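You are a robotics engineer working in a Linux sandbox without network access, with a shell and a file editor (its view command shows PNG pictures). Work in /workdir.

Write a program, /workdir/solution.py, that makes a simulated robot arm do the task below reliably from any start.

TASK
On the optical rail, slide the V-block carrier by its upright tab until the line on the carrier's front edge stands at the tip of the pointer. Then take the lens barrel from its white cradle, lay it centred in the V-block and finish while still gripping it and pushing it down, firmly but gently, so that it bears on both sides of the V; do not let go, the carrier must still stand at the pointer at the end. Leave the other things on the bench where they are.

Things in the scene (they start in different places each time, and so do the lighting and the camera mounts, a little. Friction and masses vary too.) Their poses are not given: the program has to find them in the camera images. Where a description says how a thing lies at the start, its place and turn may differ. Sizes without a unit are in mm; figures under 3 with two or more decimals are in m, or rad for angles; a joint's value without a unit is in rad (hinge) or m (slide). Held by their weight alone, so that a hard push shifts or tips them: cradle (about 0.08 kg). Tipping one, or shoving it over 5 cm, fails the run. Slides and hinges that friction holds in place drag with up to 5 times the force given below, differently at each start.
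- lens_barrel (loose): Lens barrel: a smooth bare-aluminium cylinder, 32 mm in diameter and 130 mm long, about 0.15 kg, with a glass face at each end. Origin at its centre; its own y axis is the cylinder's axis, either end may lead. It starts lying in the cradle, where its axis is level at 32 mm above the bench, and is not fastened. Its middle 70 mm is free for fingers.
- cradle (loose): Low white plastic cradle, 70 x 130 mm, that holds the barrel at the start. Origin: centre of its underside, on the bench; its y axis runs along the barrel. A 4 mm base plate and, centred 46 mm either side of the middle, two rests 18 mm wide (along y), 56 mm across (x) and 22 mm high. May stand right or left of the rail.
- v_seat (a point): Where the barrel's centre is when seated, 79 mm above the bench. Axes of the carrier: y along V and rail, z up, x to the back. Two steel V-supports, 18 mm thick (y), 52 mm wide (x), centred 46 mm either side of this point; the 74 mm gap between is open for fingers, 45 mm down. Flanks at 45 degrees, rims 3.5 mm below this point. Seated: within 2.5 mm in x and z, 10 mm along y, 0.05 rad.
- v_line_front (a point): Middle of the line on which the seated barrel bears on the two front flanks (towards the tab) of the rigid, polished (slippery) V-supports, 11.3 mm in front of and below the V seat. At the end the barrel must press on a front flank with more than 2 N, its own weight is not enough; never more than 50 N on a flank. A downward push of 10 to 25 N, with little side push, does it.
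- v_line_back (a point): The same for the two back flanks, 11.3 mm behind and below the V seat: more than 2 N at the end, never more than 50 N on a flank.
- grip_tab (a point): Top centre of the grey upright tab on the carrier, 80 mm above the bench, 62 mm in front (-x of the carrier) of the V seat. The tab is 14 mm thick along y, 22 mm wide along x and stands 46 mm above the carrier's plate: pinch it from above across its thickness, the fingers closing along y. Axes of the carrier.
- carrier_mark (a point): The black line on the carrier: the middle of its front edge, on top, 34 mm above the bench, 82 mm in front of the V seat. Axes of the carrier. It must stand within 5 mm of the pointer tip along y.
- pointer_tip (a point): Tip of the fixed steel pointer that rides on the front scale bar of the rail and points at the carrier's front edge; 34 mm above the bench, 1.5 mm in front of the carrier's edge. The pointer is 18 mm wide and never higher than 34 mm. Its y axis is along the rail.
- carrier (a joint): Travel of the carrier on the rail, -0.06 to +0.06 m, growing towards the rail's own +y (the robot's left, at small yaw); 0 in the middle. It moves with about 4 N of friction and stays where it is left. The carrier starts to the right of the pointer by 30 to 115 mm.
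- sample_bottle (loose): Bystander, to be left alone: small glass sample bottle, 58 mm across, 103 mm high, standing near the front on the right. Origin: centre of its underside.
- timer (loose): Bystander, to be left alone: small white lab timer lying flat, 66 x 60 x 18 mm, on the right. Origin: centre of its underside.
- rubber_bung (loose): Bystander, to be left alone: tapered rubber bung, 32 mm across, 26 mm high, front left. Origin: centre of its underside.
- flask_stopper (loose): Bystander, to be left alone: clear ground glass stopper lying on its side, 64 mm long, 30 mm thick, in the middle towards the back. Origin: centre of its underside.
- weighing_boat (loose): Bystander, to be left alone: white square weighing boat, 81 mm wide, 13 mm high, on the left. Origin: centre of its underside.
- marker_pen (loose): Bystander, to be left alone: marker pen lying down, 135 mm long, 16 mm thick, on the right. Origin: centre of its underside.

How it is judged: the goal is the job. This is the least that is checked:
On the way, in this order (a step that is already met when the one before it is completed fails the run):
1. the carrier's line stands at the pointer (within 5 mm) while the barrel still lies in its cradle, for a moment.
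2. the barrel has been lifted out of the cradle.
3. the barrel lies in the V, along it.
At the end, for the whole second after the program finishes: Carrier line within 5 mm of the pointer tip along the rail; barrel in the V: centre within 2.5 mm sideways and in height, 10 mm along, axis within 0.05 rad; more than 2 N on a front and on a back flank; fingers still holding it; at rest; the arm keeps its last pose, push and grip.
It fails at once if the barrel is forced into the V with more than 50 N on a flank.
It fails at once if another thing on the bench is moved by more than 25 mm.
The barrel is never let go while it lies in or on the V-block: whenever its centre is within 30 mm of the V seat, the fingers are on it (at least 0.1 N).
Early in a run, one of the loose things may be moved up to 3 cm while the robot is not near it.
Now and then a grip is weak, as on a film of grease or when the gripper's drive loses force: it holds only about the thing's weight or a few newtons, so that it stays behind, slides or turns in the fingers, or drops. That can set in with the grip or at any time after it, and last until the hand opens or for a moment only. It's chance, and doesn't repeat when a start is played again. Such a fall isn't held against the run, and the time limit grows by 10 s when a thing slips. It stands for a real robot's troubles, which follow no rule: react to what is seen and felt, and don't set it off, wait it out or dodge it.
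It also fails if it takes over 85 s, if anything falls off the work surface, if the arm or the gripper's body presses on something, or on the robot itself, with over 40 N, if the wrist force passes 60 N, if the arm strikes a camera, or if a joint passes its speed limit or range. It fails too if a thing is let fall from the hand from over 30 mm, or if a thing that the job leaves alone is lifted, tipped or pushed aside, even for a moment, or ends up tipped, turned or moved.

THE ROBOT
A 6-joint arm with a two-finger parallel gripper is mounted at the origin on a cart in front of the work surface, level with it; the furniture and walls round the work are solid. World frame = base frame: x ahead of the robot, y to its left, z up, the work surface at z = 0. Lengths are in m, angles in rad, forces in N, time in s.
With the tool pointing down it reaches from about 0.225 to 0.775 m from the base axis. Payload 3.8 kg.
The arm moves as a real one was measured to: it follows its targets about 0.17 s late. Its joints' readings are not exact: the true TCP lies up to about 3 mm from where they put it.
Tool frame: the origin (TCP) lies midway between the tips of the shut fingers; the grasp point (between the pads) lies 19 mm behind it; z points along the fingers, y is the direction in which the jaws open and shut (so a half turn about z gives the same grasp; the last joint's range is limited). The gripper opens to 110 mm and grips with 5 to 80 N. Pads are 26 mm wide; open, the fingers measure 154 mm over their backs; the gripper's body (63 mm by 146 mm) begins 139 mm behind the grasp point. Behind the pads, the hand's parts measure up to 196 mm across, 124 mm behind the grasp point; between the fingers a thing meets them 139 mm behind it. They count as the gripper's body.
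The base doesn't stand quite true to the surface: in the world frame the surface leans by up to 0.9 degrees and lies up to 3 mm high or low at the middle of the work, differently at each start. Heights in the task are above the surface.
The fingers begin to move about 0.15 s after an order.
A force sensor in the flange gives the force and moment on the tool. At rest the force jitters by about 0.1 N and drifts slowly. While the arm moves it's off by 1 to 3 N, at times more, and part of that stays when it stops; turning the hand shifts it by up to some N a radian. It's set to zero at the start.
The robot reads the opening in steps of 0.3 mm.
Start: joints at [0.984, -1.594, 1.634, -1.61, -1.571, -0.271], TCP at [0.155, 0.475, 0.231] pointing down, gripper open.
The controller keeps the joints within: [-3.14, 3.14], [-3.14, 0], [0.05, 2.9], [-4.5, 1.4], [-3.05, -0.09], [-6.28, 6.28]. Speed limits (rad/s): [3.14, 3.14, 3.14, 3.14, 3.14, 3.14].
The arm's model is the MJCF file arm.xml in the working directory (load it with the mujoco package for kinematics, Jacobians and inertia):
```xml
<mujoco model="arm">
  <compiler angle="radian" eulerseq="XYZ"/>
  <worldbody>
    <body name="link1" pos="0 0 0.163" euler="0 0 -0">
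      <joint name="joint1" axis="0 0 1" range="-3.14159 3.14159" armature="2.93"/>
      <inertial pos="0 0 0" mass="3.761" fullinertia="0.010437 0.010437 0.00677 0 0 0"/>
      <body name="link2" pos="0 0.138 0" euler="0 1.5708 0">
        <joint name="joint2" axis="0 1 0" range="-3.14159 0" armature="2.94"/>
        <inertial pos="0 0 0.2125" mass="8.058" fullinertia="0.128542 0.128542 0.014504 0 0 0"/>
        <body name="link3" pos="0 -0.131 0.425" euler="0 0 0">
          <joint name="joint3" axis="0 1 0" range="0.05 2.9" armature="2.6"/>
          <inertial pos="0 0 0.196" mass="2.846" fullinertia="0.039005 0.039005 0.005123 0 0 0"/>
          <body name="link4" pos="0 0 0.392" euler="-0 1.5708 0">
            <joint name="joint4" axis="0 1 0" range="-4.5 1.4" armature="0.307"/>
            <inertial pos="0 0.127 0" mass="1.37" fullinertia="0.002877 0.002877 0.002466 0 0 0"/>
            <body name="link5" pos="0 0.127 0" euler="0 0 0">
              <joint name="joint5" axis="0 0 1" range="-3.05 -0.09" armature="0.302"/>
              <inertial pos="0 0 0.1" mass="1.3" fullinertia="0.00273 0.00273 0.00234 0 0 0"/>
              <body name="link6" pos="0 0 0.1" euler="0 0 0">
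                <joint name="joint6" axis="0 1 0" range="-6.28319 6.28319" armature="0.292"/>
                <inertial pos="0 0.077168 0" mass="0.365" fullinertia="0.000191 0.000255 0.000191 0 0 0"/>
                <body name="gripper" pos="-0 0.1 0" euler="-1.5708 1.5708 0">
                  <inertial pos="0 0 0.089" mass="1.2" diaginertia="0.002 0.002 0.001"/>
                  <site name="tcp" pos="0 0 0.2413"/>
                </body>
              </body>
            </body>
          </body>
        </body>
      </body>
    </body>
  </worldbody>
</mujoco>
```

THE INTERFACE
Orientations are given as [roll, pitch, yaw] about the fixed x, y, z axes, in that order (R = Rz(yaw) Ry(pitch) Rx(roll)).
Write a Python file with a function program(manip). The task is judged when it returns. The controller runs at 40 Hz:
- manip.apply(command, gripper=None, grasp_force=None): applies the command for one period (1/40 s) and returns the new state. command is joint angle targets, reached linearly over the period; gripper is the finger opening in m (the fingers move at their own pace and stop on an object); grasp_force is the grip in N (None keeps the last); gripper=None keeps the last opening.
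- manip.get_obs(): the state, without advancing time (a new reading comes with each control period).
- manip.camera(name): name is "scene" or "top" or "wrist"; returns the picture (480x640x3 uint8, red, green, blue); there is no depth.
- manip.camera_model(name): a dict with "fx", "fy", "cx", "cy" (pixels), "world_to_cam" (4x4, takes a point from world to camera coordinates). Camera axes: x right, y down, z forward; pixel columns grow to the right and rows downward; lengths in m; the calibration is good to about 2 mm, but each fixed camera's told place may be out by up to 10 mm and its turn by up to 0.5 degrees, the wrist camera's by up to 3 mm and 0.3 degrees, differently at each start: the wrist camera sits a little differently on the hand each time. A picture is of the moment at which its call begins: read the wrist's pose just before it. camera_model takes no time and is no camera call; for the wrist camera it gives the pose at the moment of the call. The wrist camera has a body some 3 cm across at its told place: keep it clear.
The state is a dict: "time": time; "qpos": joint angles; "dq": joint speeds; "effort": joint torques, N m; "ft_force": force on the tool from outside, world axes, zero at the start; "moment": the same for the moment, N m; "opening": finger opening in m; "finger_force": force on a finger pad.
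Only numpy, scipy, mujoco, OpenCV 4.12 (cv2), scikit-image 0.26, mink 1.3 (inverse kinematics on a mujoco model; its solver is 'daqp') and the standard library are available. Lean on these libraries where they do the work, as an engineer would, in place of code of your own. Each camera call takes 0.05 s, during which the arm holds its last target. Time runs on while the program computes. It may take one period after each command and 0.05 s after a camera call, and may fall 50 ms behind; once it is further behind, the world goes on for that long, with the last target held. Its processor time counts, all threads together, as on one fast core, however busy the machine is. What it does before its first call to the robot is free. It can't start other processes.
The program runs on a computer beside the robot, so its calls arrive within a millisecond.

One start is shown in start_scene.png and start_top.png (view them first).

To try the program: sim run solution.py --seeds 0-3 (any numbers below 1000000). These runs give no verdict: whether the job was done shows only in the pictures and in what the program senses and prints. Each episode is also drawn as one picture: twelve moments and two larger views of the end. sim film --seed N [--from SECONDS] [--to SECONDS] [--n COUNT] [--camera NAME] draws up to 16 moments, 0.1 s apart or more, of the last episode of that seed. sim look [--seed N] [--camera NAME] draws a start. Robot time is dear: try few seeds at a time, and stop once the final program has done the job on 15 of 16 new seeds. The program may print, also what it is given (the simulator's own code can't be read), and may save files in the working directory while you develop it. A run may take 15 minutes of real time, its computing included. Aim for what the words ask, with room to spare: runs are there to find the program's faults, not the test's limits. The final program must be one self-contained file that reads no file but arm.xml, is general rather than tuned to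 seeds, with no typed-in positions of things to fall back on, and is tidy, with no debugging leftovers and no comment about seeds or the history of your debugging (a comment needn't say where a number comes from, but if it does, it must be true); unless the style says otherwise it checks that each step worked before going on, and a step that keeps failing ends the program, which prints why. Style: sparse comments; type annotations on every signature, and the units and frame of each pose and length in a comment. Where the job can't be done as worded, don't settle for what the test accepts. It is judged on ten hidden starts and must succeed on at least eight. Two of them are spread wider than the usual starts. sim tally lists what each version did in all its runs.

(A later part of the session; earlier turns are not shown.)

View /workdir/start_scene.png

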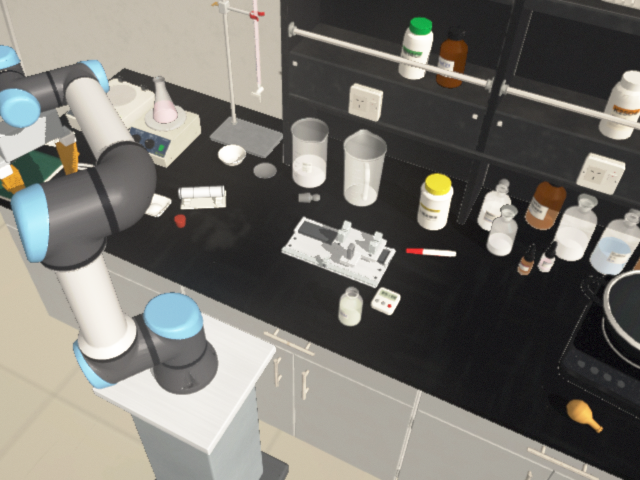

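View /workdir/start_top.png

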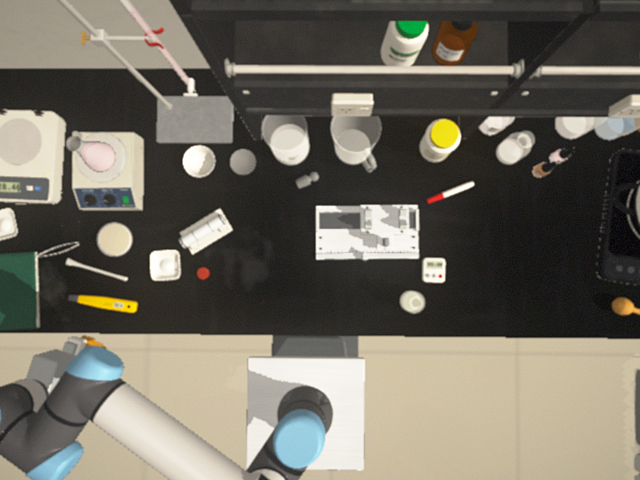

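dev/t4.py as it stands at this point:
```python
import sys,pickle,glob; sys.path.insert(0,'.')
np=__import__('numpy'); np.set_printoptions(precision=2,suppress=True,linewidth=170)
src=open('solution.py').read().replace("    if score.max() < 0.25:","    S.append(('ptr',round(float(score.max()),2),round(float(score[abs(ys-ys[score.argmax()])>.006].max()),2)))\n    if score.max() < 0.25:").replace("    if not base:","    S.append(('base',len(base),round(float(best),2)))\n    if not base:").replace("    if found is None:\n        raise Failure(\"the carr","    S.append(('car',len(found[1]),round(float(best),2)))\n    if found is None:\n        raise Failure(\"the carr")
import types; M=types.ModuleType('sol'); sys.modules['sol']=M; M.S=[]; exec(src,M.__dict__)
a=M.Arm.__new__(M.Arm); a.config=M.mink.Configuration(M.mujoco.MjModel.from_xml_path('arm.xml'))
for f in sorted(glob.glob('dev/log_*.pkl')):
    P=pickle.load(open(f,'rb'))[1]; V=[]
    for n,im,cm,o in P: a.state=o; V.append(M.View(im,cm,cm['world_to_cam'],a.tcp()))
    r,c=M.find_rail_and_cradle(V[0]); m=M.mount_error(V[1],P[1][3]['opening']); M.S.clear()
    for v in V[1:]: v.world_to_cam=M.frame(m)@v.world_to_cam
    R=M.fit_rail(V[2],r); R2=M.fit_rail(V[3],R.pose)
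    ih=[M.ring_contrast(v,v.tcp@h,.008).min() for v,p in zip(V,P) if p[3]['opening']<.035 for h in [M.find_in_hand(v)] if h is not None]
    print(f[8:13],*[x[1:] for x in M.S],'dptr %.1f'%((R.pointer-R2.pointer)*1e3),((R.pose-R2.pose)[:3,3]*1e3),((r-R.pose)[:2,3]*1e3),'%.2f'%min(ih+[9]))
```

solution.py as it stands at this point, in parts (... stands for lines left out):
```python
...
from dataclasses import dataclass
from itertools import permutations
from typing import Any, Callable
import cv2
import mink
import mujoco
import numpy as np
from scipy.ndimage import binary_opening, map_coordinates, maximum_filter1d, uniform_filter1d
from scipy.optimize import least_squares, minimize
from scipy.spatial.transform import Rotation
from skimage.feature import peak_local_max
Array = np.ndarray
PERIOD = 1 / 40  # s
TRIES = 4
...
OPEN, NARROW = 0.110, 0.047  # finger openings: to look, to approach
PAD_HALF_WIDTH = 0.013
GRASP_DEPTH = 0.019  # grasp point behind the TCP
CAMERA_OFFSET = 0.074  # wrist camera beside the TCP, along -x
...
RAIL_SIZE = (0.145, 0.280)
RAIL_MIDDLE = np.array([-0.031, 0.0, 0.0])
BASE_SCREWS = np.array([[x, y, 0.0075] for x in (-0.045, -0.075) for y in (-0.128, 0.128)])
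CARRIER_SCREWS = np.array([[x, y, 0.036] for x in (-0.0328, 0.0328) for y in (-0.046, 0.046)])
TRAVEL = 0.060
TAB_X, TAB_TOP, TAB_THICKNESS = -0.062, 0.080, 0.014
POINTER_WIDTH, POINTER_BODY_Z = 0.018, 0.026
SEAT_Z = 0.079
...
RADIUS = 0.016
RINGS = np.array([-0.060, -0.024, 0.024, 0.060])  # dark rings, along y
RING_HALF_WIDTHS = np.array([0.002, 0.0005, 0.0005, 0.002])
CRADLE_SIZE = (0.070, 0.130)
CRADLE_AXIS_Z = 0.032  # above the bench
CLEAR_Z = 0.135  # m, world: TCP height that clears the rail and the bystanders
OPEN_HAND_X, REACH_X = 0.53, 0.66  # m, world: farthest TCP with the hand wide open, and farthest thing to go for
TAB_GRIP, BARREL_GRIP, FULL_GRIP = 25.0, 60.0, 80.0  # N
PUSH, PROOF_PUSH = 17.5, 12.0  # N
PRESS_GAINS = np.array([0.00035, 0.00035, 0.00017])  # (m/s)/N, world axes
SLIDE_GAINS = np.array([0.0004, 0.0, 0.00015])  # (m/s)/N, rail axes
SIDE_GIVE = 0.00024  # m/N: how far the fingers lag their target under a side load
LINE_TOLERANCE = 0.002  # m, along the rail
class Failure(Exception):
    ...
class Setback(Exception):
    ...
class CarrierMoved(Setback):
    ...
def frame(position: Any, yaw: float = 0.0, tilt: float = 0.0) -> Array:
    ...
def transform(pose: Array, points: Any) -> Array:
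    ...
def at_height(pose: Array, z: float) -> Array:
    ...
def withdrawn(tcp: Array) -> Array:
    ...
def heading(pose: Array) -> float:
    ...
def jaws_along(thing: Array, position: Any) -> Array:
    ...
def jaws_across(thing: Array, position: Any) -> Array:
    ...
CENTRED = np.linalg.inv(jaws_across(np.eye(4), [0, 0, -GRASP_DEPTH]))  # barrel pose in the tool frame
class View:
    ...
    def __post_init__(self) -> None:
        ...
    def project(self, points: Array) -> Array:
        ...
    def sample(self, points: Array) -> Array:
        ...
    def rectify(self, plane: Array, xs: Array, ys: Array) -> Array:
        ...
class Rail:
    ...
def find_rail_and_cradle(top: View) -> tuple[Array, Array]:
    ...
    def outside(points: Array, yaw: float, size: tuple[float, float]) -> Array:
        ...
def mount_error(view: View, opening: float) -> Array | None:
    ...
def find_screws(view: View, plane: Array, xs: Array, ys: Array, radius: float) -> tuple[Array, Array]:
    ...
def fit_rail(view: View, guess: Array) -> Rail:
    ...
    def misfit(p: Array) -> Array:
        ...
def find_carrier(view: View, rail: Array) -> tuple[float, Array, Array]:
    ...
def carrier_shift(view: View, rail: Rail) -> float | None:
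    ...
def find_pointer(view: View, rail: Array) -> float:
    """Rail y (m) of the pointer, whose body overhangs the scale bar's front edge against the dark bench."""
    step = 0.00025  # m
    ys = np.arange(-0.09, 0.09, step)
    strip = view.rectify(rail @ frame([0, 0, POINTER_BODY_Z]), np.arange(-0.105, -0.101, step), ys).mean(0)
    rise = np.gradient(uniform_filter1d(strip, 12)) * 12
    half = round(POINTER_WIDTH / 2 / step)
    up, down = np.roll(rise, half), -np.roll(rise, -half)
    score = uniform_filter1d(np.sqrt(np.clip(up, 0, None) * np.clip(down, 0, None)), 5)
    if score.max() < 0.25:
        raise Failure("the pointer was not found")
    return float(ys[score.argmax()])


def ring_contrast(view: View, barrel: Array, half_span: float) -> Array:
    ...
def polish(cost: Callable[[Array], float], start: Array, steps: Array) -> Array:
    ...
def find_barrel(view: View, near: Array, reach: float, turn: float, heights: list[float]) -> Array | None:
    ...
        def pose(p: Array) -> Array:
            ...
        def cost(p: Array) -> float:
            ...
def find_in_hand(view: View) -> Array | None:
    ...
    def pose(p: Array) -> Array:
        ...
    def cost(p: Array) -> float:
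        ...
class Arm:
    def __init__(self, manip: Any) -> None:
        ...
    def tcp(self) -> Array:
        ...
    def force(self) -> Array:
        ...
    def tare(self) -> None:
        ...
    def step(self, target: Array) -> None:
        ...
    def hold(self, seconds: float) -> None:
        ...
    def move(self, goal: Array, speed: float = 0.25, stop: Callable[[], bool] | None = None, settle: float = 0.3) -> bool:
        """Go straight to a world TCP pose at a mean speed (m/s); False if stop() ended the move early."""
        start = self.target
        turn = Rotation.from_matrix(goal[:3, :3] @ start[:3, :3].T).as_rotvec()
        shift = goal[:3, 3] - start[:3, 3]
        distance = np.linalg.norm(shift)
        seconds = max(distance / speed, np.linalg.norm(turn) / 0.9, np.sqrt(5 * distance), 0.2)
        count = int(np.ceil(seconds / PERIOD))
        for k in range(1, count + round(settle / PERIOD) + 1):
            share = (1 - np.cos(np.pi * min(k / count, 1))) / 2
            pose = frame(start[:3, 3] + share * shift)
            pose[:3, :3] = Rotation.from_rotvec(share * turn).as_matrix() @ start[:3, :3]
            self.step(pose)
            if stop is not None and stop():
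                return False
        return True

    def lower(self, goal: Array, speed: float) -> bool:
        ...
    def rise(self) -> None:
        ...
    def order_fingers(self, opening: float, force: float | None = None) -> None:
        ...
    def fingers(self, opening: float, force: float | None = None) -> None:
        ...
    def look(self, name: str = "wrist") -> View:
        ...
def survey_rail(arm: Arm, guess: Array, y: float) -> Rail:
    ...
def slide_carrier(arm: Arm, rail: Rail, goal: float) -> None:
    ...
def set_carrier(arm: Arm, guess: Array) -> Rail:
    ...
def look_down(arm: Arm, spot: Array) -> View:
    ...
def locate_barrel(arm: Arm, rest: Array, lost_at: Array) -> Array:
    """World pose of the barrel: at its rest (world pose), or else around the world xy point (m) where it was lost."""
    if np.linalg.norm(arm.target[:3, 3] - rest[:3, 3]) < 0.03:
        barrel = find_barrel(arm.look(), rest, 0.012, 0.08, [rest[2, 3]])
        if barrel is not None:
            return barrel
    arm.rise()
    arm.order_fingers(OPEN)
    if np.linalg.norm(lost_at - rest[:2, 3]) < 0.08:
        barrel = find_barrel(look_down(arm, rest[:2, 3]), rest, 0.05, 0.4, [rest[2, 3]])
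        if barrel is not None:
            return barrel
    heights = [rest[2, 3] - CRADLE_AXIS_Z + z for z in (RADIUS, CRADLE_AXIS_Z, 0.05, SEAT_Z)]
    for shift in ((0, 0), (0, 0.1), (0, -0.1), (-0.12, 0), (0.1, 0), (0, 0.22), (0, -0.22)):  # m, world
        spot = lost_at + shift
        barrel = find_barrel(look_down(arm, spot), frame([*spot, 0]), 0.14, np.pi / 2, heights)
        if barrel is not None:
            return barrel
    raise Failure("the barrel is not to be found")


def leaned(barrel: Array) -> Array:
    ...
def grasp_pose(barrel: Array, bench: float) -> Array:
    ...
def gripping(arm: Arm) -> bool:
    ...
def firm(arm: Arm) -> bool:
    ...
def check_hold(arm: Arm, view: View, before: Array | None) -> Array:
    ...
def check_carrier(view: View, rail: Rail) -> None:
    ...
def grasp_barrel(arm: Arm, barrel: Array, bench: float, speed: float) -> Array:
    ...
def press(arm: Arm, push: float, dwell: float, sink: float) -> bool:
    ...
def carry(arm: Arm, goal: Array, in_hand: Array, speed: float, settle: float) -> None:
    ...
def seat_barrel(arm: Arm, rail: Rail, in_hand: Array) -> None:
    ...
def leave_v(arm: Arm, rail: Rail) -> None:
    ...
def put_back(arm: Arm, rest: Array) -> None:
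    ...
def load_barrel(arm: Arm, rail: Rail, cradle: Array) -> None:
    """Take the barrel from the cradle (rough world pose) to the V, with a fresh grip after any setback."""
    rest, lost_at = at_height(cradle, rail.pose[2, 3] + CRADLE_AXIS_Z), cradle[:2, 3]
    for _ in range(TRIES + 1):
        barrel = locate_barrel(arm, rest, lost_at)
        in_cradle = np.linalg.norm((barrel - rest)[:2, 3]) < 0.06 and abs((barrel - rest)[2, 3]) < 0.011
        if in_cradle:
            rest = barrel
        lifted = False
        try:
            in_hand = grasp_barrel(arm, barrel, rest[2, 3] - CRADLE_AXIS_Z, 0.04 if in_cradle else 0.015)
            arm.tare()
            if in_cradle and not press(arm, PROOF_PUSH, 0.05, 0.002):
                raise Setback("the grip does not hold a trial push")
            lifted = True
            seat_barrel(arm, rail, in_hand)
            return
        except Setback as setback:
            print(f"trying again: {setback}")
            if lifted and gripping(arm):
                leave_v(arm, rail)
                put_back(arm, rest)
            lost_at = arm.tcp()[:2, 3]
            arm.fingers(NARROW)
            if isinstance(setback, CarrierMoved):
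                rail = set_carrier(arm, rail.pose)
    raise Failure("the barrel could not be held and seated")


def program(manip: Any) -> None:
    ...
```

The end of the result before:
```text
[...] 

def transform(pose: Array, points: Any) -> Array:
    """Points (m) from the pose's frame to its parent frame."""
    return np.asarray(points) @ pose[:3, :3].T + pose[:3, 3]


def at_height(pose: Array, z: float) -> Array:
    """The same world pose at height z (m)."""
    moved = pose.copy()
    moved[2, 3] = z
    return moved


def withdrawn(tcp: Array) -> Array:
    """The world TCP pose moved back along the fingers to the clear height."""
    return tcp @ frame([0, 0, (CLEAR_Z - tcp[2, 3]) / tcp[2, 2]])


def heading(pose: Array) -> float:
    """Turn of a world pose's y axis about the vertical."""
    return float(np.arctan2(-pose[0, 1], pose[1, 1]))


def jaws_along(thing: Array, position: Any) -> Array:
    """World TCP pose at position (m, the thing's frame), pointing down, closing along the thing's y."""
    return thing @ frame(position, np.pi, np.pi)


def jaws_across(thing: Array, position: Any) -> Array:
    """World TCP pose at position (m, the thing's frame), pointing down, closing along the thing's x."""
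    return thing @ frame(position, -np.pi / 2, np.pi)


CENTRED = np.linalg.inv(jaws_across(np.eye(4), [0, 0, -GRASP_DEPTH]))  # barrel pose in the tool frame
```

```bash
cd /workdir; cat > dev/t5.py <<'E'
import sys,pickle; sys.path.insert(0,'.')
from solution import *
a=Arm.__new__(Arm); a.config=mink.Configuration(mujoco.MjModel.from_xml_path('arm.xml')); ims=[]
for f in ['61541','93019','17348','27127','99403','21178','27194','43235']:
    P=pickle.load(open(f'dev/log_{f}.pkl','rb'))[1]; V=[]
    for n,im,cm,o in P[:3]: a.state=o; V.append(View(im,cm,cm['world_to_cam'],a.tcp()))
    r,c=find_rail_and_cradle(V[0]); V[2].world_to_cam=frame(mount_error(V[1],P[1][3]['opening']))@V[2].world_to_cam
    R=fit_rail(V[2],r); g=V[2].rectify(R.pose@frame([0,0,.026]),np.arange(-.08,-.12,-.00025),np.arange(.1,-.1,-.00025))
    im=cv2.cvtColor((np.exp(g)-10).clip(0,255).astype('u1'),8); im[[84,100],::6]=(0,255,0); im[:20,int((.1-R.pointer)/.00025)]=(0,0,255); ims.append(im[:160,:800])
cv2.imwrite('m.png',np.vstack(ims))
E
python3 dev/t5.py
```

View /workdir/m.png

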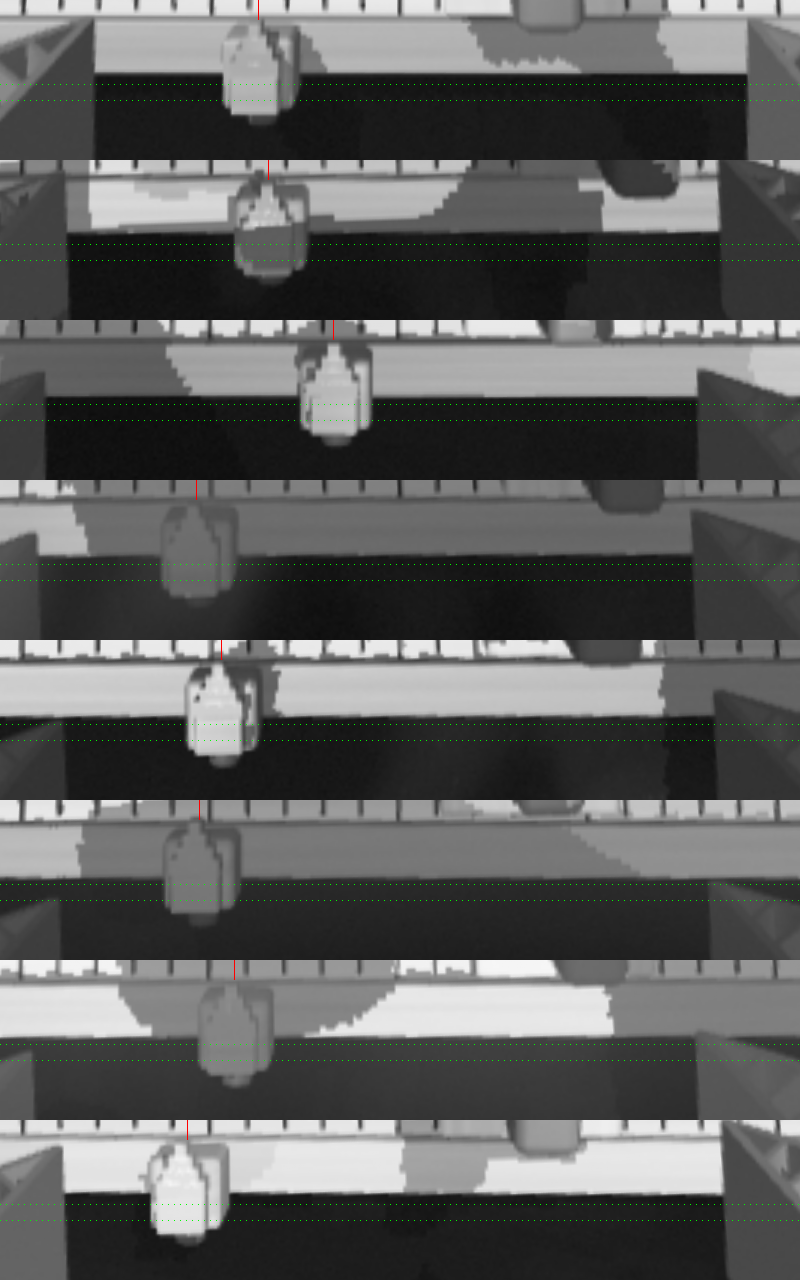

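```bash
cd /workdir; python3 - <<'E'
s=open('solution.py').read()
s=s.replace("np.clip(down, 0, None)), 5)\n","np.clip(down, 0, None)), 5) * (np.abs(ys) < TRAVEL + 0.005)\n")
s=s.replace("np.linalg.norm(turn) / 0.9","np.linalg.norm(turn) / 0.8")
s=s.replace("TRIES = 4\n","TRIES, BARREL_TRIES = 4, 6\n")
s=s.replace("rest, 0.05, 0.4, [rest[2, 3]])","rest, 0.05, 0.4, [rest[2, 3] - 0.004, rest[2, 3] + 0.004])")
s=s.replace('''    rest, lost_at = at_height(cradle, rail.pose[2, 3] + CRADLE_AXIS_Z), cradle[:2, 3]
    for _ in range(TRIES + 1):
        barrel = locate_barrel(arm, rest, lost_at)
        in_cradle = np.linalg.norm((barrel - rest)[:2, 3]) < 0.06 and abs((barrel - rest)[2, 3]) < 0.011
''','''    rest = barrel = locate_barrel(arm, at_height(cradle, CRADLE_AXIS_Z), cradle[:2, 3])
    for _ in range(BARREL_TRIES):
        in_cradle = np.linalg.norm((barrel - rest)[:2, 3]) < 0.05 and abs((barrel - rest)[2, 3]) < 0.005
''')
s=s.replace('''                rail = set_carrier(arm, rail.pose)
''','''                rail = set_carrier(arm, rail.pose)
            barrel = locate_barrel(arm, rest, lost_at)
''')
open('solution.py','w').write(s)
E
sed -n '110,$p' solution.py; python3 dev/t4.py | cut -c1-90
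```

```text


# ---------------------------------------------------------------- vision

@dataclass
class View:
    rgb: Array
    model: dict
    world_to_cam: Array  # 4x4, m
    tcp: Array  # world pose at the moment of the picture

    def __post_init__(self) -> None:
        self.log_grey = np.log(cv2.cvtColor(self.rgb, cv2.COLOR_RGB2GRAY).astype(np.float32) + 10)

    def project(self, points: Array) -> Array:
        """Pixels (column, row) of world points (m)."""
        p = transform(self.world_to_cam, points)
        return p[..., :2] / p[..., 2:] * [self.model["fx"], self.model["fy"]] + [self.model["cx"], self.model["cy"]]

    def sample(self, points: Array) -> Array:
        """Log brightness at world points (m)."""
        uv = self.project(points)
        return map_coordinates(self.log_grey, [uv[..., 1], uv[..., 0]], order=1, mode="nearest")

    def rectify(self, plane: Array, xs: Array, ys: Array) -> Array:
        """Log brightness on the even grid xs by ys (m) in the xy plane of a world pose."""
        m = self.model
        camera = np.array([[m["fx"], 0, m["cx"]], [0, m["fy"], m["cy"]], [0, 0, 1]])
        grid = np.array([[0, xs[1] - xs[0], xs[0]], [ys[1] - ys[0], 0, ys[0]], [0, 0, 0], [0, 0, 1]])
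        return cv2.warpPerspective(self.log_grey, camera @ (self.world_to_cam @ plane)[:3] @ grid, (len(ys), len(xs)),
                                   flags=cv2.INTER_LINEAR | cv2.WARP_INVERSE_MAP, borderMode=cv2.BORDER_REPLICATE)


@dataclass
class Rail:
    pose: Array  # world pose of the rail frame
    carrier: float  # m, rail y of the carrier's line
    pointer: float  # m, rail y of the pointer's tip


def find_rail_and_cradle(top: View) -> tuple[Array, Array]:
    """Rough world poses on the bench of the rail and the cradle: bright rectangles within the arm's reach."""
    step = 0.004  # m
    xs, ys = np.arange(0.2, 0.8, step), np.arange(-0.56, 0.56, step)  # m, world
    grid = np.stack(np.meshgrid(xs, ys, indexing="ij"), -1)
    picture = top.rectify(frame([0, 0, 0.015]), xs, ys)
    bench, white = np.percentile(picture, [30, 98])
    bright = np.interp((picture - bench) / (white - bench), [0.35, 0.65], [0, 1]).astype(np.float32)
    free = (grid[..., 0] > 0.28) & (grid[..., 0] < REACH_X) & (np.abs(grid[..., 1]) < 0.45)

    def outside(points: Array, yaw: float, size: tuple[float, float]) -> Array:
        """Distance (m) of xy points from the edge of a turned rectangle about the origin, negative inside."""
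        return (np.abs(points @ frame(0, yaw)[:2, :2]) - np.array(size) / 2).max(-1)

    poses = []
    for name, size in (("rail", RAIL_SIZE), ("cradle", CRADLE_SIZE)):
        half = int(np.hypot(*size) / 2 / step) + 5
        span = step * np.arange(-half, half + 1)
        patch = np.stack(np.meshgrid(span, span, indexing="ij"), -1)
        found = []
        for yaw in np.radians(np.arange(-87, 90, 3)):
            distance = outside(patch, yaw, size)
            body, core, rim = distance < 0, distance < -0.004, (distance > 0.004) & (distance < 0.014)
            kernel = body / body.sum() + 2 * core / core.sum() - rim / rim.sum()
            match = free * (cv2.filter2D(bright, -1, kernel.astype(np.float32)) - 2)
            found.append((match.max(), yaw, *grid.reshape(-1, 2)[match.argmax()]))
        score, yaw, x, y = max(found)
        if score < 0.4:
            raise Failure(f"the {name} is not to be seen from above")
        free &= outside(grid - [x, y], yaw, size) > 0.03
        poses.append(frame([x, y, 0], yaw))
    return poses[0] @ frame(-RAIL_MIDDLE), poses[1]


def mount_error(view: View, opening: float) -> Array | None:
    """Shift (m, camera frame) that puts the orange fingertips where the wrist picture shows them."""
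    red, green, blue = view.rgb.astype(float).transpose(2, 0, 1)
    orange = (red - blue > 0.14 * (red + blue + 20)) & (green - blue > 0.25 * (red - blue)) & (red > green)
    shifts = []
    for side in (-1, 1):
        corner = transform(view.tcp, [-PAD_HALF_WIDTH, side * opening / 2, 0])
        u, v = view.project(corner)
        left, upper = int(u) - 16, int(v) - 16
        patch = orange[upper:upper + 32, left:left + 32]
        rows, columns = np.nonzero(binary_opening(patch, np.ones((2, 2))))
        if len(rows) < 10:
            return None
        inner = side * (side * columns[rows < rows.min() + 6]).max()
        depth = transform(view.world_to_cam, corner)[2]
        shifts.append(np.array([left + inner + side / 2 - u, upper + rows.min() - 1 - v, 0]) * depth / view.model["fx"])
    return np.mean(shifts, axis=0) if np.linalg.norm(shifts[0] - shifts[1]) < 0.004 else None


def find_screws(view: View, plane: Array, xs: Array, ys: Array, radius: float) -> tuple[Array, Array]:
    """Dark discs of that radius (m) in a world plane: their places (m, the plane's frame) and contrasts."""
    picture = view.rectify(plane, xs, ys)
    r = radius / (xs[1] - xs[0])
    soft = cv2.GaussianBlur(picture, (0, 0), 0.15 * r)
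    angles = np.linspace(0, 2 * np.pi, 16, endpoint=False)
    ring = np.stack([np.sin(angles), np.cos(angles)], -1) * r
    inner, outer = ([np.roll(soft, tuple(np.round(k * d).astype(int)), (0, 1)) for d in ring] for k in (0.65, 1.35))
    steps = np.clip(np.subtract(outer, inner), -0.05, 0.3)
    contrast = cv2.GaussianBlur(np.minimum(steps[:8], steps[8:]).mean(0), (0, 0), 0.25 * r)
    i, j = peak_local_max(contrast, min_distance=int(r), exclude_border=int(1.7 * r), threshold_abs=0.05, num_peaks=25).T
    return np.stack([xs[i], ys[j], np.zeros(len(i))], -1), contrast[i, j]


def fit_rail(view: View, guess: Array) -> Rail:
    """Rail, carrier and pointer from a wrist picture, given a rough world pose of the rail."""
    step = 0.0005  # m
    plane = guess @ frame([0, 0, BASE_SCREWS[0, 2]])
    spots, contrast = find_screws(view, plane, np.arange(-0.11, -0.01, step), np.arange(-0.165, 0.165, step), 0.004)
    flat, model = spots[:, 0] + 1j * spots[:, 1], BASE_SCREWS[:, 0] + 1j * BASE_SCREWS[:, 1]
    best, base = 0.0, []
    for a, b in permutations(range(len(flat)), 2):
        similarity = (flat[b] - flat[a]) / (model[1] - model[0])
        if abs(abs(similarity) - 1) > 0.05 or abs(np.angle(similarity)) > 0.15:
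            continue
        for anchor in model[::2]:
            gaps = np.abs(flat[a] + similarity * (model[:, None] - anchor) - flat)
            pairs = [(k, gaps[k].argmin()) for k in range(4) if gaps[k].min() < 0.002]
            score = sum(contrast[n] for _, n in pairs)
            if len(pairs) >= 3 and score > best:
                best, base = score, pairs
    if not base:
        raise Failure("the rail's screws were not found")
    points = BASE_SCREWS[[k for k, _ in base]]
    pixels = view.project(transform(plane, spots[[n for _, n in base]]))

    def misfit(p: Array) -> Array:
        """Pixel errors for the rail's world x, y, z (m) and yaw, and the carrier's travel (m)."""
        moved = points + np.outer(np.arange(len(points)) >= len(base), [0, p[4], 0])
        return (view.project(transform(frame(p[:3], p[3]), moved)) - pixels).ravel()

    fit = least_squares(misfit, [*guess[:3, 3], heading(guess), 0.0], x_scale=0.001).x
    fit[4], screws, seen = find_carrier(view, frame(fit[:3], fit[3]))
    points, pixels = np.vstack([points, screws]), np.vstack([pixels, view.project(seen)])
    fit = least_squares(misfit, fit, x_scale=0.001, loss="soft_l1", f_scale=0.5).x
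    pose = frame(fit[:3], fit[3])
    return Rail(pose, float(fit[4]), find_pointer(view, pose))


def find_carrier(view: View, rail: Array) -> tuple[float, Array, Array]:
    """Travel (m), and the carrier's screws that were found (m): in the rail frame at zero travel, and in the world."""
    step = 0.0005  # m
    plane = rail @ frame([0, 0, CARRIER_SCREWS[0, 2]])
    spots, contrast = find_screws(view, plane, np.arange(-0.045, 0.045, step), np.arange(-0.12, 0.12, step), 0.0035)
    best, found = 0.0, None
    for travel in (spots[:, 1:2] - CARRIER_SCREWS[:2, 1]).ravel():
        gaps = np.linalg.norm(CARRIER_SCREWS[:, None, :2] + [0, travel] - spots[:, :2], axis=-1)
        screws = np.flatnonzero(gaps.min(1) < 0.0025)
        matches = gaps.argmin(1)[screws]
        if len(set(screws % 2)) == 2 and abs(travel) < TRAVEL + 0.005 and contrast[matches].sum() > best:
            best, found = contrast[matches].sum(), (travel, CARRIER_SCREWS[screws], transform(plane, spots[matches]))
    if found is None:
        raise Failure("the carrier's screws were not found")
    return found


def carrier_shift(view: View, rail: Rail) -> float | None:
    """How far (m, rail y) the carrier is from the pointer, by its left pair of screws; None if they are hidden."""
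    step = 0.0005  # m
    plane = rail.pose @ frame([0, rail.pointer + CARRIER_SCREWS[1, 1], CARRIER_SCREWS[1, 2]])
    spots, contrast = find_screws(view, plane, np.arange(-0.045, 0.045, step), np.arange(-0.04, 0.04, step), 0.0035)
    pairs = [(contrast[a] + contrast[b], (spots[a, 1] + spots[b, 1]) / 2) for a, b in permutations(range(len(spots)), 2)
             if np.linalg.norm(spots[b] - spots[a] - CARRIER_SCREWS[3] + CARRIER_SCREWS[1]) < 0.0025]
    return float(max(pairs)[1]) if pairs and max(pairs)[0] > 0.25 else None


def find_pointer(view: View, rail: Array) -> float:
    """Rail y (m) of the pointer, whose body overhangs the scale bar's front edge against the dark bench."""
    step = 0.00025  # m
    ys = np.arange(-0.09, 0.09, step)
    strip = view.rectify(rail @ frame([0, 0, POINTER_BODY_Z]), np.arange(-0.105, -0.101, step), ys).mean(0)
    rise = np.gradient(uniform_filter1d(strip, 12)) * 12
    half = round(POINTER_WIDTH / 2 / step)
    up, down = np.roll(rise, half), -np.roll(rise, -half)
    score = uniform_filter1d(np.sqrt(np.clip(up, 0, None) * np.clip(down, 0, None)), 5) * (np.abs(ys) < TRAVEL + 0.005)
    if score.max() < 0.25:
        raise Failure("the pointer was not found")
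    return float(ys[score.argmax()])


def ring_contrast(view: View, barrel: Array, half_span: float) -> Array:
    """Darkness of each ring for a world pose of the barrel, over +-half_span (m) of its visible width."""
    eye = transform(np.linalg.inv(view.world_to_cam @ barrel), [0, 0, 0])
    angles = np.arctan2(eye[0], eye[2]) + np.arcsin(np.linspace(-half_span, half_span, 17) / RADIUS)
    along = RINGS + np.outer([-1, -0.6, 0.6, 1], RING_HALF_WIDTHS) + np.outer([-1, 0, 0, 1], [0.001] * 4)
    points = np.stack(np.broadcast_arrays(RADIUS * np.sin(angles), along[..., None], RADIUS * np.cos(angles)), -1)
    before, first, second, after = view.sample(transform(barrel, points))
    return np.tanh(2 * ((before + after - first - second) / 2 - 0.3 * np.abs(before - after))).mean(-1)


def polish(cost: Callable[[Array], float], start: Array, steps: Array) -> Array:
    simplex = np.vstack([np.zeros(len(start)), np.eye(len(start))])
    options = {"initial_simplex": simplex, "xatol": 0.03, "fatol": 1e-3, "maxfev": 250}
    return start + steps * minimize(lambda u: cost(start + steps * u), simplex[0], method="Nelder-Mead", options=options).x


def find_barrel(view: View, near: Array, reach: float, turn: float, heights: list[float]) -> Array | None:
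    """World pose of the level barrel within reach (m) and turn of a world pose, near one of the world heights (m)."""
    step = 0.001  # m
    xs, ys = np.arange(-reach - 0.015, reach + 0.015, step), np.arange(-reach - 0.07, reach + 0.07, step)
    shifts = np.round(RINGS / step).astype(int)
    guesses = []
    for z in heights:
        for yaw in heading(near) + np.arange(-turn, turn + 0.01, 0.08):
            plane = frame([*near[:2, 3], z + 0.8 * RADIUS], yaw)
            picture = view.rectify(plane, xs, ys)
            thin, thick = (np.minimum(np.roll(picture, n, 1), np.roll(picture, -n, 1)) - picture for n in (2, 3))
            thin, thick = (uniform_filter1d(maximum_filter1d(np.clip(r, 0, 0.4), 3, 1), 26, 0) for r in (thin, thick))
            rings = [np.roll(r, -n, 1) for r, n in zip((thick, thin, thin, thick), shifts)]
            score = (np.min(rings, 0) + np.mean(rings, 0))[15:-15, 70:-70]
            i, j = np.unravel_index(score.argmax(), score.shape)
            guesses.append((score[i, j], *transform(plane, [xs[i + 15], ys[j + 70], 0])[:2], z, yaw))
    best, found = 0.0, None
    for _, x, y, z, yaw in sorted(guesses, reverse=True)[:3]:
        def pose(p: Array) -> Array:
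            return frame([x, y, z], yaw) @ frame(p[:3], p[3])

        def cost(p: Array) -> float:
            return -ring_contrast(view, pose(p), 0.0155).mean()

        steps = np.array([0.002, 0.001, 0.003, 0.03])
        barrel = pose(polish(cost, polish(cost, np.zeros(4), steps), steps))
        contrast = ring_contrast(view, barrel, 0.0155)
        if contrast.min() > 0.25 and contrast.mean() > best:
            best, found = contrast.mean(), barrel
    return found


def find_in_hand(view: View) -> Array | None:
    """Pose of the gripped barrel in the tool frame."""

    def pose(p: Array) -> Array:
        """For a slide along the barrel and up the fingers (m), and a turn between the pads."""
        return CENTRED @ frame([0, p[0], p[1]], 0, p[2])

    def cost(p: Array) -> float:
        return -ring_contrast(view, view.tcp @ pose(p), 0.008).mean()

    steps = np.array([0.001, 0.002, 0.02])
    for slide, depth, turns in ((0.006, 0.008, [0.0]), (0.014, 0.020, [-0.3, -0.15, 0.0, 0.15, 0.3])):
        grid = [np.array([y, z, a]) for y in np.arange(-slide, slide, 0.0012) for z in np.arange(-depth, depth, 0.003) for a in turns]
        fit = polish(cost, polish(cost, min(grid, key=cost), steps), steps)
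        if ring_contrast(view, view.tcp @ pose(fit), 0.008).min() > 0.25:
            return pose(fit)
    return None


# ---------------------------------------------------------------- arm

class Arm:
    def __init__(self, manip: Any) -> None:
        self.manip = manip
        self.config = mink.Configuration(mujoco.MjModel.from_xml_path("arm.xml"))
        self.task = mink.FrameTask("tcp", "site", position_cost=1.0, orientation_cost=1.0)
        self.state = manip.get_obs()
        self.joints = np.array(self.state["qpos"])
        self.target = self.tcp()  # world pose last ordered
        self.mount = np.zeros(3)  # m, camera frame: correction of the wrist camera's told place
        self.zero = np.zeros(3)  # N, world axes

    def tcp(self) -> Array:
        """World pose of the TCP by the joint readings."""
        self.config.update(self.state["qpos"])
        return self.config.get_transform_frame_to_world("tcp", "site").as_matrix()

    def force(self) -> Array:
        """Force on the tool since the last tare (N, world axes)."""
        return np.array(self.state["ft_force"]) - self.zero

    def tare(self) -> None:
        readings = []
        for _ in range(6):
            self.hold(PERIOD)
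            readings.append(self.state["ft_force"])
        self.zero = np.mean(readings, axis=0)

    def step(self, target: Array) -> None:
        """Order a world TCP pose for one period."""
< truncated lines 282-343 >
...     model = self.manip.camera_model(name)
        correction = frame(self.mount if name == "wrist" else 0)
        return View(self.manip.camera(name), model, correction @ np.array(model["world_to_cam"]), self.tcp())


# ---------------------------------------------------------------- the job

def survey_rail(arm: Arm, guess: Array, y: float) -> Rail:
    """Measure the rail from above rail y (m), given a rough world pose of it."""
    arm.rise()
    arm.order_fingers(OPEN)
    for dx, dy in ((0, 0), (0, -0.025), (-0.01, 0.025), (0.01, 0)):  # m, rail frame: other views move the shadows
        arm.move(jaws_along(guess, [dx - CAMERA_OFFSET, y + dy, CLEAR_Z]), settle=0.4)
        shift = mount_error(arm.look(), arm.state["opening"])
        if shift is not None:
            arm.mount = arm.mount + shift
        try:
            return fit_rail(arm.look(), guess)
        except Failure as failure:
            print(f"looking again: {failure}")
    raise Failure("the rail could not be measured")


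def slide_carrier(arm: Arm, rail: Rail, goal: float) -> None:
    """Pinch the tab and bring the fingers to rail y = goal (m), yielding across the rail and in height."""
    arm.fingers(NARROW, TAB_GRIP)
    arm.move(jaws_along(rail.pose, [TAB_X, rail.carrier, TAB_TOP + 0.015]), settle=0.25)
    place = np.array([TAB_X, rail.carrier, TAB_TOP - 0.028])  # m, rail frame
    if not arm.lower(jaws_along(rail.pose, place), 0.05):
        print("the fingers touched something on the way to the tab")
        return
    arm.tare()
    arm.fingers(0.0, TAB_GRIP)
    if abs(arm.state["opening"] - TAB_THICKNESS) < 0.004:
        count, lead = int((abs(goal - rail.carrier) / 0.045 + 1.0) / PERIOD), 0.0
        for k in range(1, count + 16):
            force = rail.pose[:3, :3].T @ arm.force()
            if np.linalg.norm(force) > 40:
                print("the carrier is stuck")
                arm.step(arm.tcp())
                break
            lead += 0.06 * (-SIDE_GIVE * force[1] - lead) * (k <= count)
            place += PERIOD * force * SLIDE_GAINS
            place[1] = rail.carrier + (goal + lead - rail.carrier) * (1 - np.cos(np.pi * min(k / count, 1))) / 2
            arm.step(jaws_along(rail.pose, place))
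    else:
        print("the fingers missed the tab")
    arm.fingers(NARROW)


def set_carrier(arm: Arm, guess: Array) -> Rail:
    """Bring the carrier's line to the pointer, given a rough world pose of the rail."""
    rail = survey_rail(arm, guess, 0.0)
    bias = 0.0  # m, rail y
    for _ in range(TRIES):
        slide_carrier(arm, rail, rail.pointer + bias)
        rail = survey_rail(arm, rail.pose, rail.pointer)
        error = rail.carrier - rail.pointer
        print(f"the line stands {1000 * error:+.1f} mm from the pointer")
        if abs(error) < LINE_TOLERANCE:
            return rail
        if abs(error) < 0.006:
            bias -= 0.7 * error
    raise Failure("the carrier does not stay at the pointer")


def look_down(arm: Arm, spot: Array) -> View:
    """Wrist picture from high above a world xy point (m), or from as near to it as the open hand may go."""
    x, y = np.clip(spot, (0.32, -0.4), (OPEN_HAND_X, 0.4))
    arm.move(jaws_across(frame([x, y, 0]), [0, -0.08, 0.19]), settle=0.35)
    return arm.look()


def locate_barrel(arm: Arm, rest: Array, lost_at: Array) -> Array:
    """World pose of the barrel: at its rest (world pose), or else around the world xy point (m) where it was lost."""
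    if np.linalg.norm(arm.target[:3, 3] - rest[:3, 3]) < 0.03:
        barrel = find_barrel(arm.look(), rest, 0.012, 0.08, [rest[2, 3]])
        if barrel is not None:
            return barrel
    arm.rise()
    arm.order_fingers(OPEN)
    if np.linalg.norm(lost_at - rest[:2, 3]) < 0.08:
        barrel = find_barrel(look_down(arm, rest[:2, 3]), rest, 0.05, 0.4, [rest[2, 3] - 0.004, rest[2, 3] + 0.004])
        if barrel is not None:
            return barrel
    heights = [rest[2, 3] - CRADLE_AXIS_Z + z for z in (RADIUS, CRADLE_AXIS_Z, 0.05, SEAT_Z)]
    for shift in ((0, 0), (0, 0.1), (0, -0.1), (-0.12, 0), (0.1, 0), (0, 0.22), (0, -0.22)):  # m, world
        spot = lost_at + shift
        barrel = find_barrel(look_down(arm, spot), frame([*spot, 0]), 0.14, np.pi / 2, heights)
        if barrel is not None:
            return barrel
    raise Failure("the barrel is not to be found")


def leaned(barrel: Array) -> Array:
    """The barrel's world pose rolled about its axis: far out, the hand leans away from the glassware at the back."""
    roll = np.eye(4)
    roll[:3, :3] = Rotation.from_euler("y", np.interp(barrel[0, 3], [OPEN_HAND_X, 0.61], [0, -0.4])).as_matrix()
    return barrel @ roll


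def grasp_pose(barrel: Array, bench: float) -> Array:
    """World TCP pose on the barrel (world pose) with the fingertips clear of the bench (world height, m)."""
    hand = leaned(barrel)
    depth = min(GRASP_DEPTH, barrel[2, 3] - bench - 0.005) - 0.012 * abs(hand[2, 0])
    return jaws_across(hand, [0, 0, -depth])


def gripping(arm: Arm) -> bool:
    return -0.012 < arm.state["opening"] - 2 * RADIUS < 0.006


def firm(arm: Arm) -> bool:
    return gripping(arm) and arm.state["finger_force"] > 0.85 * BARREL_GRIP


def check_hold(arm: Arm, view: View, before: Array | None) -> Array:
    """Tool-frame pose of the barrel, provided that it is firmly held and has not slid from the pose before."""
    if not gripping(arm):
        raise Setback("the barrel is not in the hand")
    if not firm(arm):
        raise Setback("the grip has lost force")
    in_hand = find_in_hand(view)
    if in_hand is None:
        raise Setback("the barrel is not properly between the fingers")
    change = np.linalg.inv(in_hand if before is None else before) @ in_hand
    if np.linalg.norm(change[:3, 3]) > 0.003 or abs(change[2, 1]) > 0.08:
        raise Setback("the barrel has slid in the fingers")
    return in_hand


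def check_carrier(view: View, rail: Rail) -> None:
    shift = carrier_shift(view, rail)
    if shift is None:
        print("the carrier's screws are hidden in this view")
    elif abs(shift) > 0.004:
        raise CarrierMoved(f"the carrier has moved {1000 * shift:+.1f} mm off the pointer")


def grasp_barrel(arm: Arm, barrel: Array, bench: float, speed: float) -> Array:
    """Grip the middle of the barrel (world pose), coming down at speed (m/s) towards the bench (world height, m).
    Returns its pose in the tool frame."""
    if barrel[0, 3] > REACH_X:
        raise Failure("the barrel lies out of reach, among the glassware")
    arm.fingers(NARROW, BARREL_GRIP)
    if np.linalg.norm(arm.target[:3, 3] - barrel[:3, 3]) > 0.03:
        hover = jaws_across(leaned(barrel), [0, 0, 0.04])
        arm.move(withdrawn(hover), settle=0.0)
        arm.move(hover, settle=0.35)
        barrel = find_barrel(arm.look(), barrel, 0.012, 0.08, [barrel[2, 3]])
        if barrel is None:
            raise Setback("the barrel is not where it was seen")
    arm.lower(grasp_pose(barrel, bench), speed)
    if arm.target[2, 3] > barrel[2, 3] - 0.005:
        raise Setback("the fingers are blocked above the barrel")
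    arm.fingers(0.0, BARREL_GRIP)
    return check_hold(arm, arm.look(), None)


def press(arm: Arm, push: float, dwell: float, sink: float) -> bool:
    """Push the barrel down, yielding sideways so that it centres itself, until the force since the last tare has
    been steady at push (N) for dwell (s). False if the hand sinks more than sink (m) instead."""
    floor = arm.tcp()[2, 3] - sink
    steady = 0.0
    for _ in range(round(9 / PERIOD)):
        excess = arm.force() - [0, 0, push]
        arm.step(frame(PERIOD * np.clip(excess * PRESS_GAINS, -0.003, 0.003)) @ arm.target)
        if arm.tcp()[2, 3] < floor or not gripping(arm):
            return False
        steady = steady + PERIOD if abs(excess[2]) < 2.5 and np.hypot(*excess[:2]) < 3.0 else 0.0
        if steady > dwell:
            return True
    return False


def carry(arm: Arm, goal: Array, in_hand: Array, speed: float, settle: float) -> None:
    """Move to a world TCP pose with the barrel (tool-frame pose); if the grip falters, brake and check the hold."""
    for _ in range(TRIES):
        if arm.move(goal, speed, stop=lambda: not firm(arm), settle=settle):
            return
        print("the grip falters")
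        arm.hold(0.25)
        check_hold(arm, arm.look(), in_hand)
    raise Setback("the grip keeps faltering")


def seat_barrel(arm: Arm, rail: Rail, in_hand: Array) -> None:
    """Lay the gripped barrel (tool-frame pose) in the V and push it home."""
    seat = rail.pose @ frame([0, rail.carrier, SEAT_Z])
    carry(arm, withdrawn(arm.target), in_hand, 0.12, 0.0)
    carry(arm, withdrawn(seat @ np.linalg.inv(in_hand)), in_hand, 0.2, 0.35)
    view = arm.look()
    in_hand = check_hold(arm, view, in_hand)
    check_carrier(view, rail)
    carry(arm, seat @ frame([0, 0, 0.02]) @ np.linalg.inv(in_hand), in_hand, 0.08, 0.1)
    arm.lower(seat @ frame([0, 0, 0.007]) @ np.linalg.inv(in_hand), 0.025)
    arm.tare()
    for grip, sink in ((BARREL_GRIP, 0.012), (FULL_GRIP, 0.003)):  # N, m
        arm.order_fingers(0.0, grip)
        if press(arm, PUSH, 0.5, sink):
            view = arm.look()
            error = np.linalg.inv(seat) @ view.tcp @ check_hold(arm, view, None)  # barrel pose in the seat's frame
            if np.any(np.abs(error[:3, 3]) > (0.006, 0.006, 0.005)) or np.hypot(error[0, 1], error[2, 1]) > 0.05:
                raise Setback("the barrel is not seated")
            check_carrier(view, rail)
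            if press(arm, PUSH, 0.1, 0.001):
                print(f"seated, {1000 * error[1, 3]:+.1f} mm off centre, pushing with {arm.force()[2]:.1f} N "
                      f"down and {np.hypot(*arm.force()[:2]):.1f} N sideways")
                return
        print(f"the barrel gives way in a grip of {grip:.0f} N")
    raise Setback("the grip is too weak for the push")


def leave_v(arm: Arm, rail: Rail) -> None:
    """If the barrel is in the V, lift it off the flanks; if it stays behind, stop with the fingers still on it."""
    seat = transform(rail.pose, [0, rail.carrier, SEAT_Z])  # m, world
    start = arm.target
    if np.linalg.norm(transform(start, CENTRED[:3, 3]) - seat) > 0.03:
        return
    for _ in range(TRIES):
        arm.move(at_height(start, start[2, 3] + 0.011), 0.015)
        view = arm.look()
        in_hand = find_in_hand(view)
        if in_hand is None or (view.tcp @ in_hand)[2, 3] > seat[2] + 0.004:
            return
        arm.lower(start, 0.015)
    raise Failure("the grip is too weak either to push the barrel or to lift it out of the V")


def put_back(arm: Arm, rest: Array) -> None:
    """Lay the gripped barrel down at its rest (world pose), unless it drops on the way."""
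    lowest = grasp_pose(rest, rest[2, 3] - CRADLE_AXIS_Z)
    if np.linalg.norm((withdrawn(lowest) - withdrawn(arm.target))[:3, 3]) > 0.02:
        for pose, speed, settle in ((arm.target, 0.12, 0.0), (lowest, 0.2, 0.35)):
            if not arm.move(withdrawn(pose), speed, stop=lambda: not gripping(arm), settle=settle):
                print("the barrel has dropped")
                arm.hold(0.25)
                return
    goal, in_hand = lowest, find_in_hand(arm.look())
    if in_hand is not None:
        goal = leaned(rest) @ np.linalg.inv(in_hand)
        if arm.target[2, 3] > goal[2, 3] + 0.04:
            arm.move(goal @ frame([0, 0, -0.02]), 0.1, settle=0.1)
    arm.lower(at_height(goal, max(goal[2, 3] + 0.001, lowest[2, 3])), 0.02)


def load_barrel(arm: Arm, rail: Rail, cradle: Array) -> None:
    """Take the barrel from the cradle (rough world pose) to the V, with a fresh grip after any setback."""
    rest = barrel = locate_barrel(arm, at_height(cradle, CRADLE_AXIS_Z), cradle[:2, 3])
    for _ in range(BARREL_TRIES):
        in_cradle = np.linalg.norm((barrel - rest)[:2, 3]) < 0.05 and abs((barrel - rest)[2, 3]) < 0.005
        if in_cradle:
            rest = barrel
        lifted = False
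        try:
            in_hand = grasp_barrel(arm, barrel, rest[2, 3] - CRADLE_AXIS_Z, 0.04 if in_cradle else 0.015)
            arm.tare()
            if in_cradle and not press(arm, PROOF_PUSH, 0.05, 0.002):
                raise Setback("the grip does not hold a trial push")
            lifted = True
            seat_barrel(arm, rail, in_hand)
            return
        except Setback as setback:
            print(f"trying again: {setback}")
            if lifted and gripping(arm):
                leave_v(arm, rail)
                put_back(arm, rest)
            lost_at = arm.tcp()[:2, 3]
            arm.fingers(NARROW)
            if isinstance(setback, CarrierMoved):
                rail = set_carrier(arm, rail.pose)
            barrel = locate_barrel(arm, rest, lost_at)
    raise Failure("the barrel could not be held and seated")


def program(manip: Any) -> None:
    arm = Arm(manip)
    try:
        rail, cradle = find_rail_and_cradle(arm.look("top"))
        arm.move(frame([0.15, -0.1, 0]) @ arm.target, settle=0.0)  # m, world: so as to pass well clear of the base
        load_barrel(arm, set_carrier(arm, rail), cradle)
    except Failure as failure:
        print(f"stopped: {failure}")
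05717 (4, 1.02) (4, 0.89) (1.02, 0.03) (4, 1.07) (4, 0.96) (0.96, 0.1) dptr -0.5 [ 0.6  -0
17348 (4, 1.1) (4, 0.98) (1.62, 0.04) (4, 1.1) (4, 1.0) (1.63, 0.03) dptr -0.3 [ 0.18 -0.0
21178 (4, 1.08) (4, 0.91) (0.8, 0.05) (4, 1.08) (4, 0.99) (0.99, 0.13) dptr 0.0 [ 0.4  -0.
21568 (4, 1.09) (4, 0.97) (1.3, 0.04) (4, 1.08) (4, 0.98) (1.3, 0.04) dptr -0.3 [ 0.26 -0.
24756 (4, 1.09) (4, 1.03) (1.46, 0.13) (4, 1.1) (4, 1.07) (1.6, 0.04) dptr -0.3 [ 0.43 -0.
27127 (4, 1.1) (4, 0.92) (0.56, 0.07) (4, 1.08) (4, 0.97) (1.25, 0.23) dptr 0.0 [ 0.72 -0.
27194 (4, 1.06) (4, 0.98) (0.69, 0.04) (4, 1.03) (4, 0.96) (1.12, 0.12) dptr -0.3 [ 0.74 -
43235 (4, 1.1) (4, 1.04) (1.67, 0.08) (4, 1.09) (4, 1.08) (1.67, 0.53) dptr -0.5 [ 0.98 -0
45559 (4, 1.06) (4, 0.96) (1.01, 0.03) (4, 1.09) (4, 1.02) (1.14, 0.02) dptr 0.0 [ 0.35 -0
50576 (4, 1.08) (4, 1.03) (1.5, 0.04) (4, 1.09) (4, 1.0) (1.5, 0.22) dptr 0.0 [ 0.46 -0.1 
57450 (4, 1.06) (4, 0.98) (1.25, 0.11) (4, 1.1) (4, 1.02) (1.32, 0.24) dptr -0.8 [ 0.73 -0
61541 (4, 1.1) (4, 1.05) (1.48, 0.11) (4, 1.11) (4, 1.03) (1.56, 0.31) dptr 0.0 [ 0.6  -0.
61584 (4, 1.06) (4, 0.97) (1.48, 0.04) (4, 1.09) (4, 1.01) (1.67, 0.26) dptr 0.3 [ 0.47 -0
72069 (4, 1.07) (4, 0.95) (1.6, 0.1) (4, 1.08) (4, 0.99) (1.62, 0.09) dptr 0.3 [ 0.45 -0.3
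72956 (4, 1.11) (4, 0.99) (1.26, 0.04) (4, 1.1) (4, 1.02) (1.32, 0.17) dptr 0.0 [ 0.48 -0.
93019 (4, 1.09) (4, 1.0) (1.19, 0.06) (4, 1.09) (4, 1.07) (1.77, 0.19) dptr 0.0 [ 0.54 -0.
94499 (4, 1.09) (4, 1.0) (0.93, 0.06) (4, 1.09) (4, 1.02) (1.21, 0.07) dptr 0.0 [ 0.33 -0.
96866 (4, 1.07) (4, 0.97) (1.41, 0.05) (4, 1.1) (4, 0.92) (1.4, 0.03) dptr 0.0 [-0.18 -0.1
99403 (4, 1.08) (4, 0.98) (1.5, 0.06) (4, 1.09) (4, 0.96) (1.52, 0.23) dptr 0.0 [ 0.5  -0.
```

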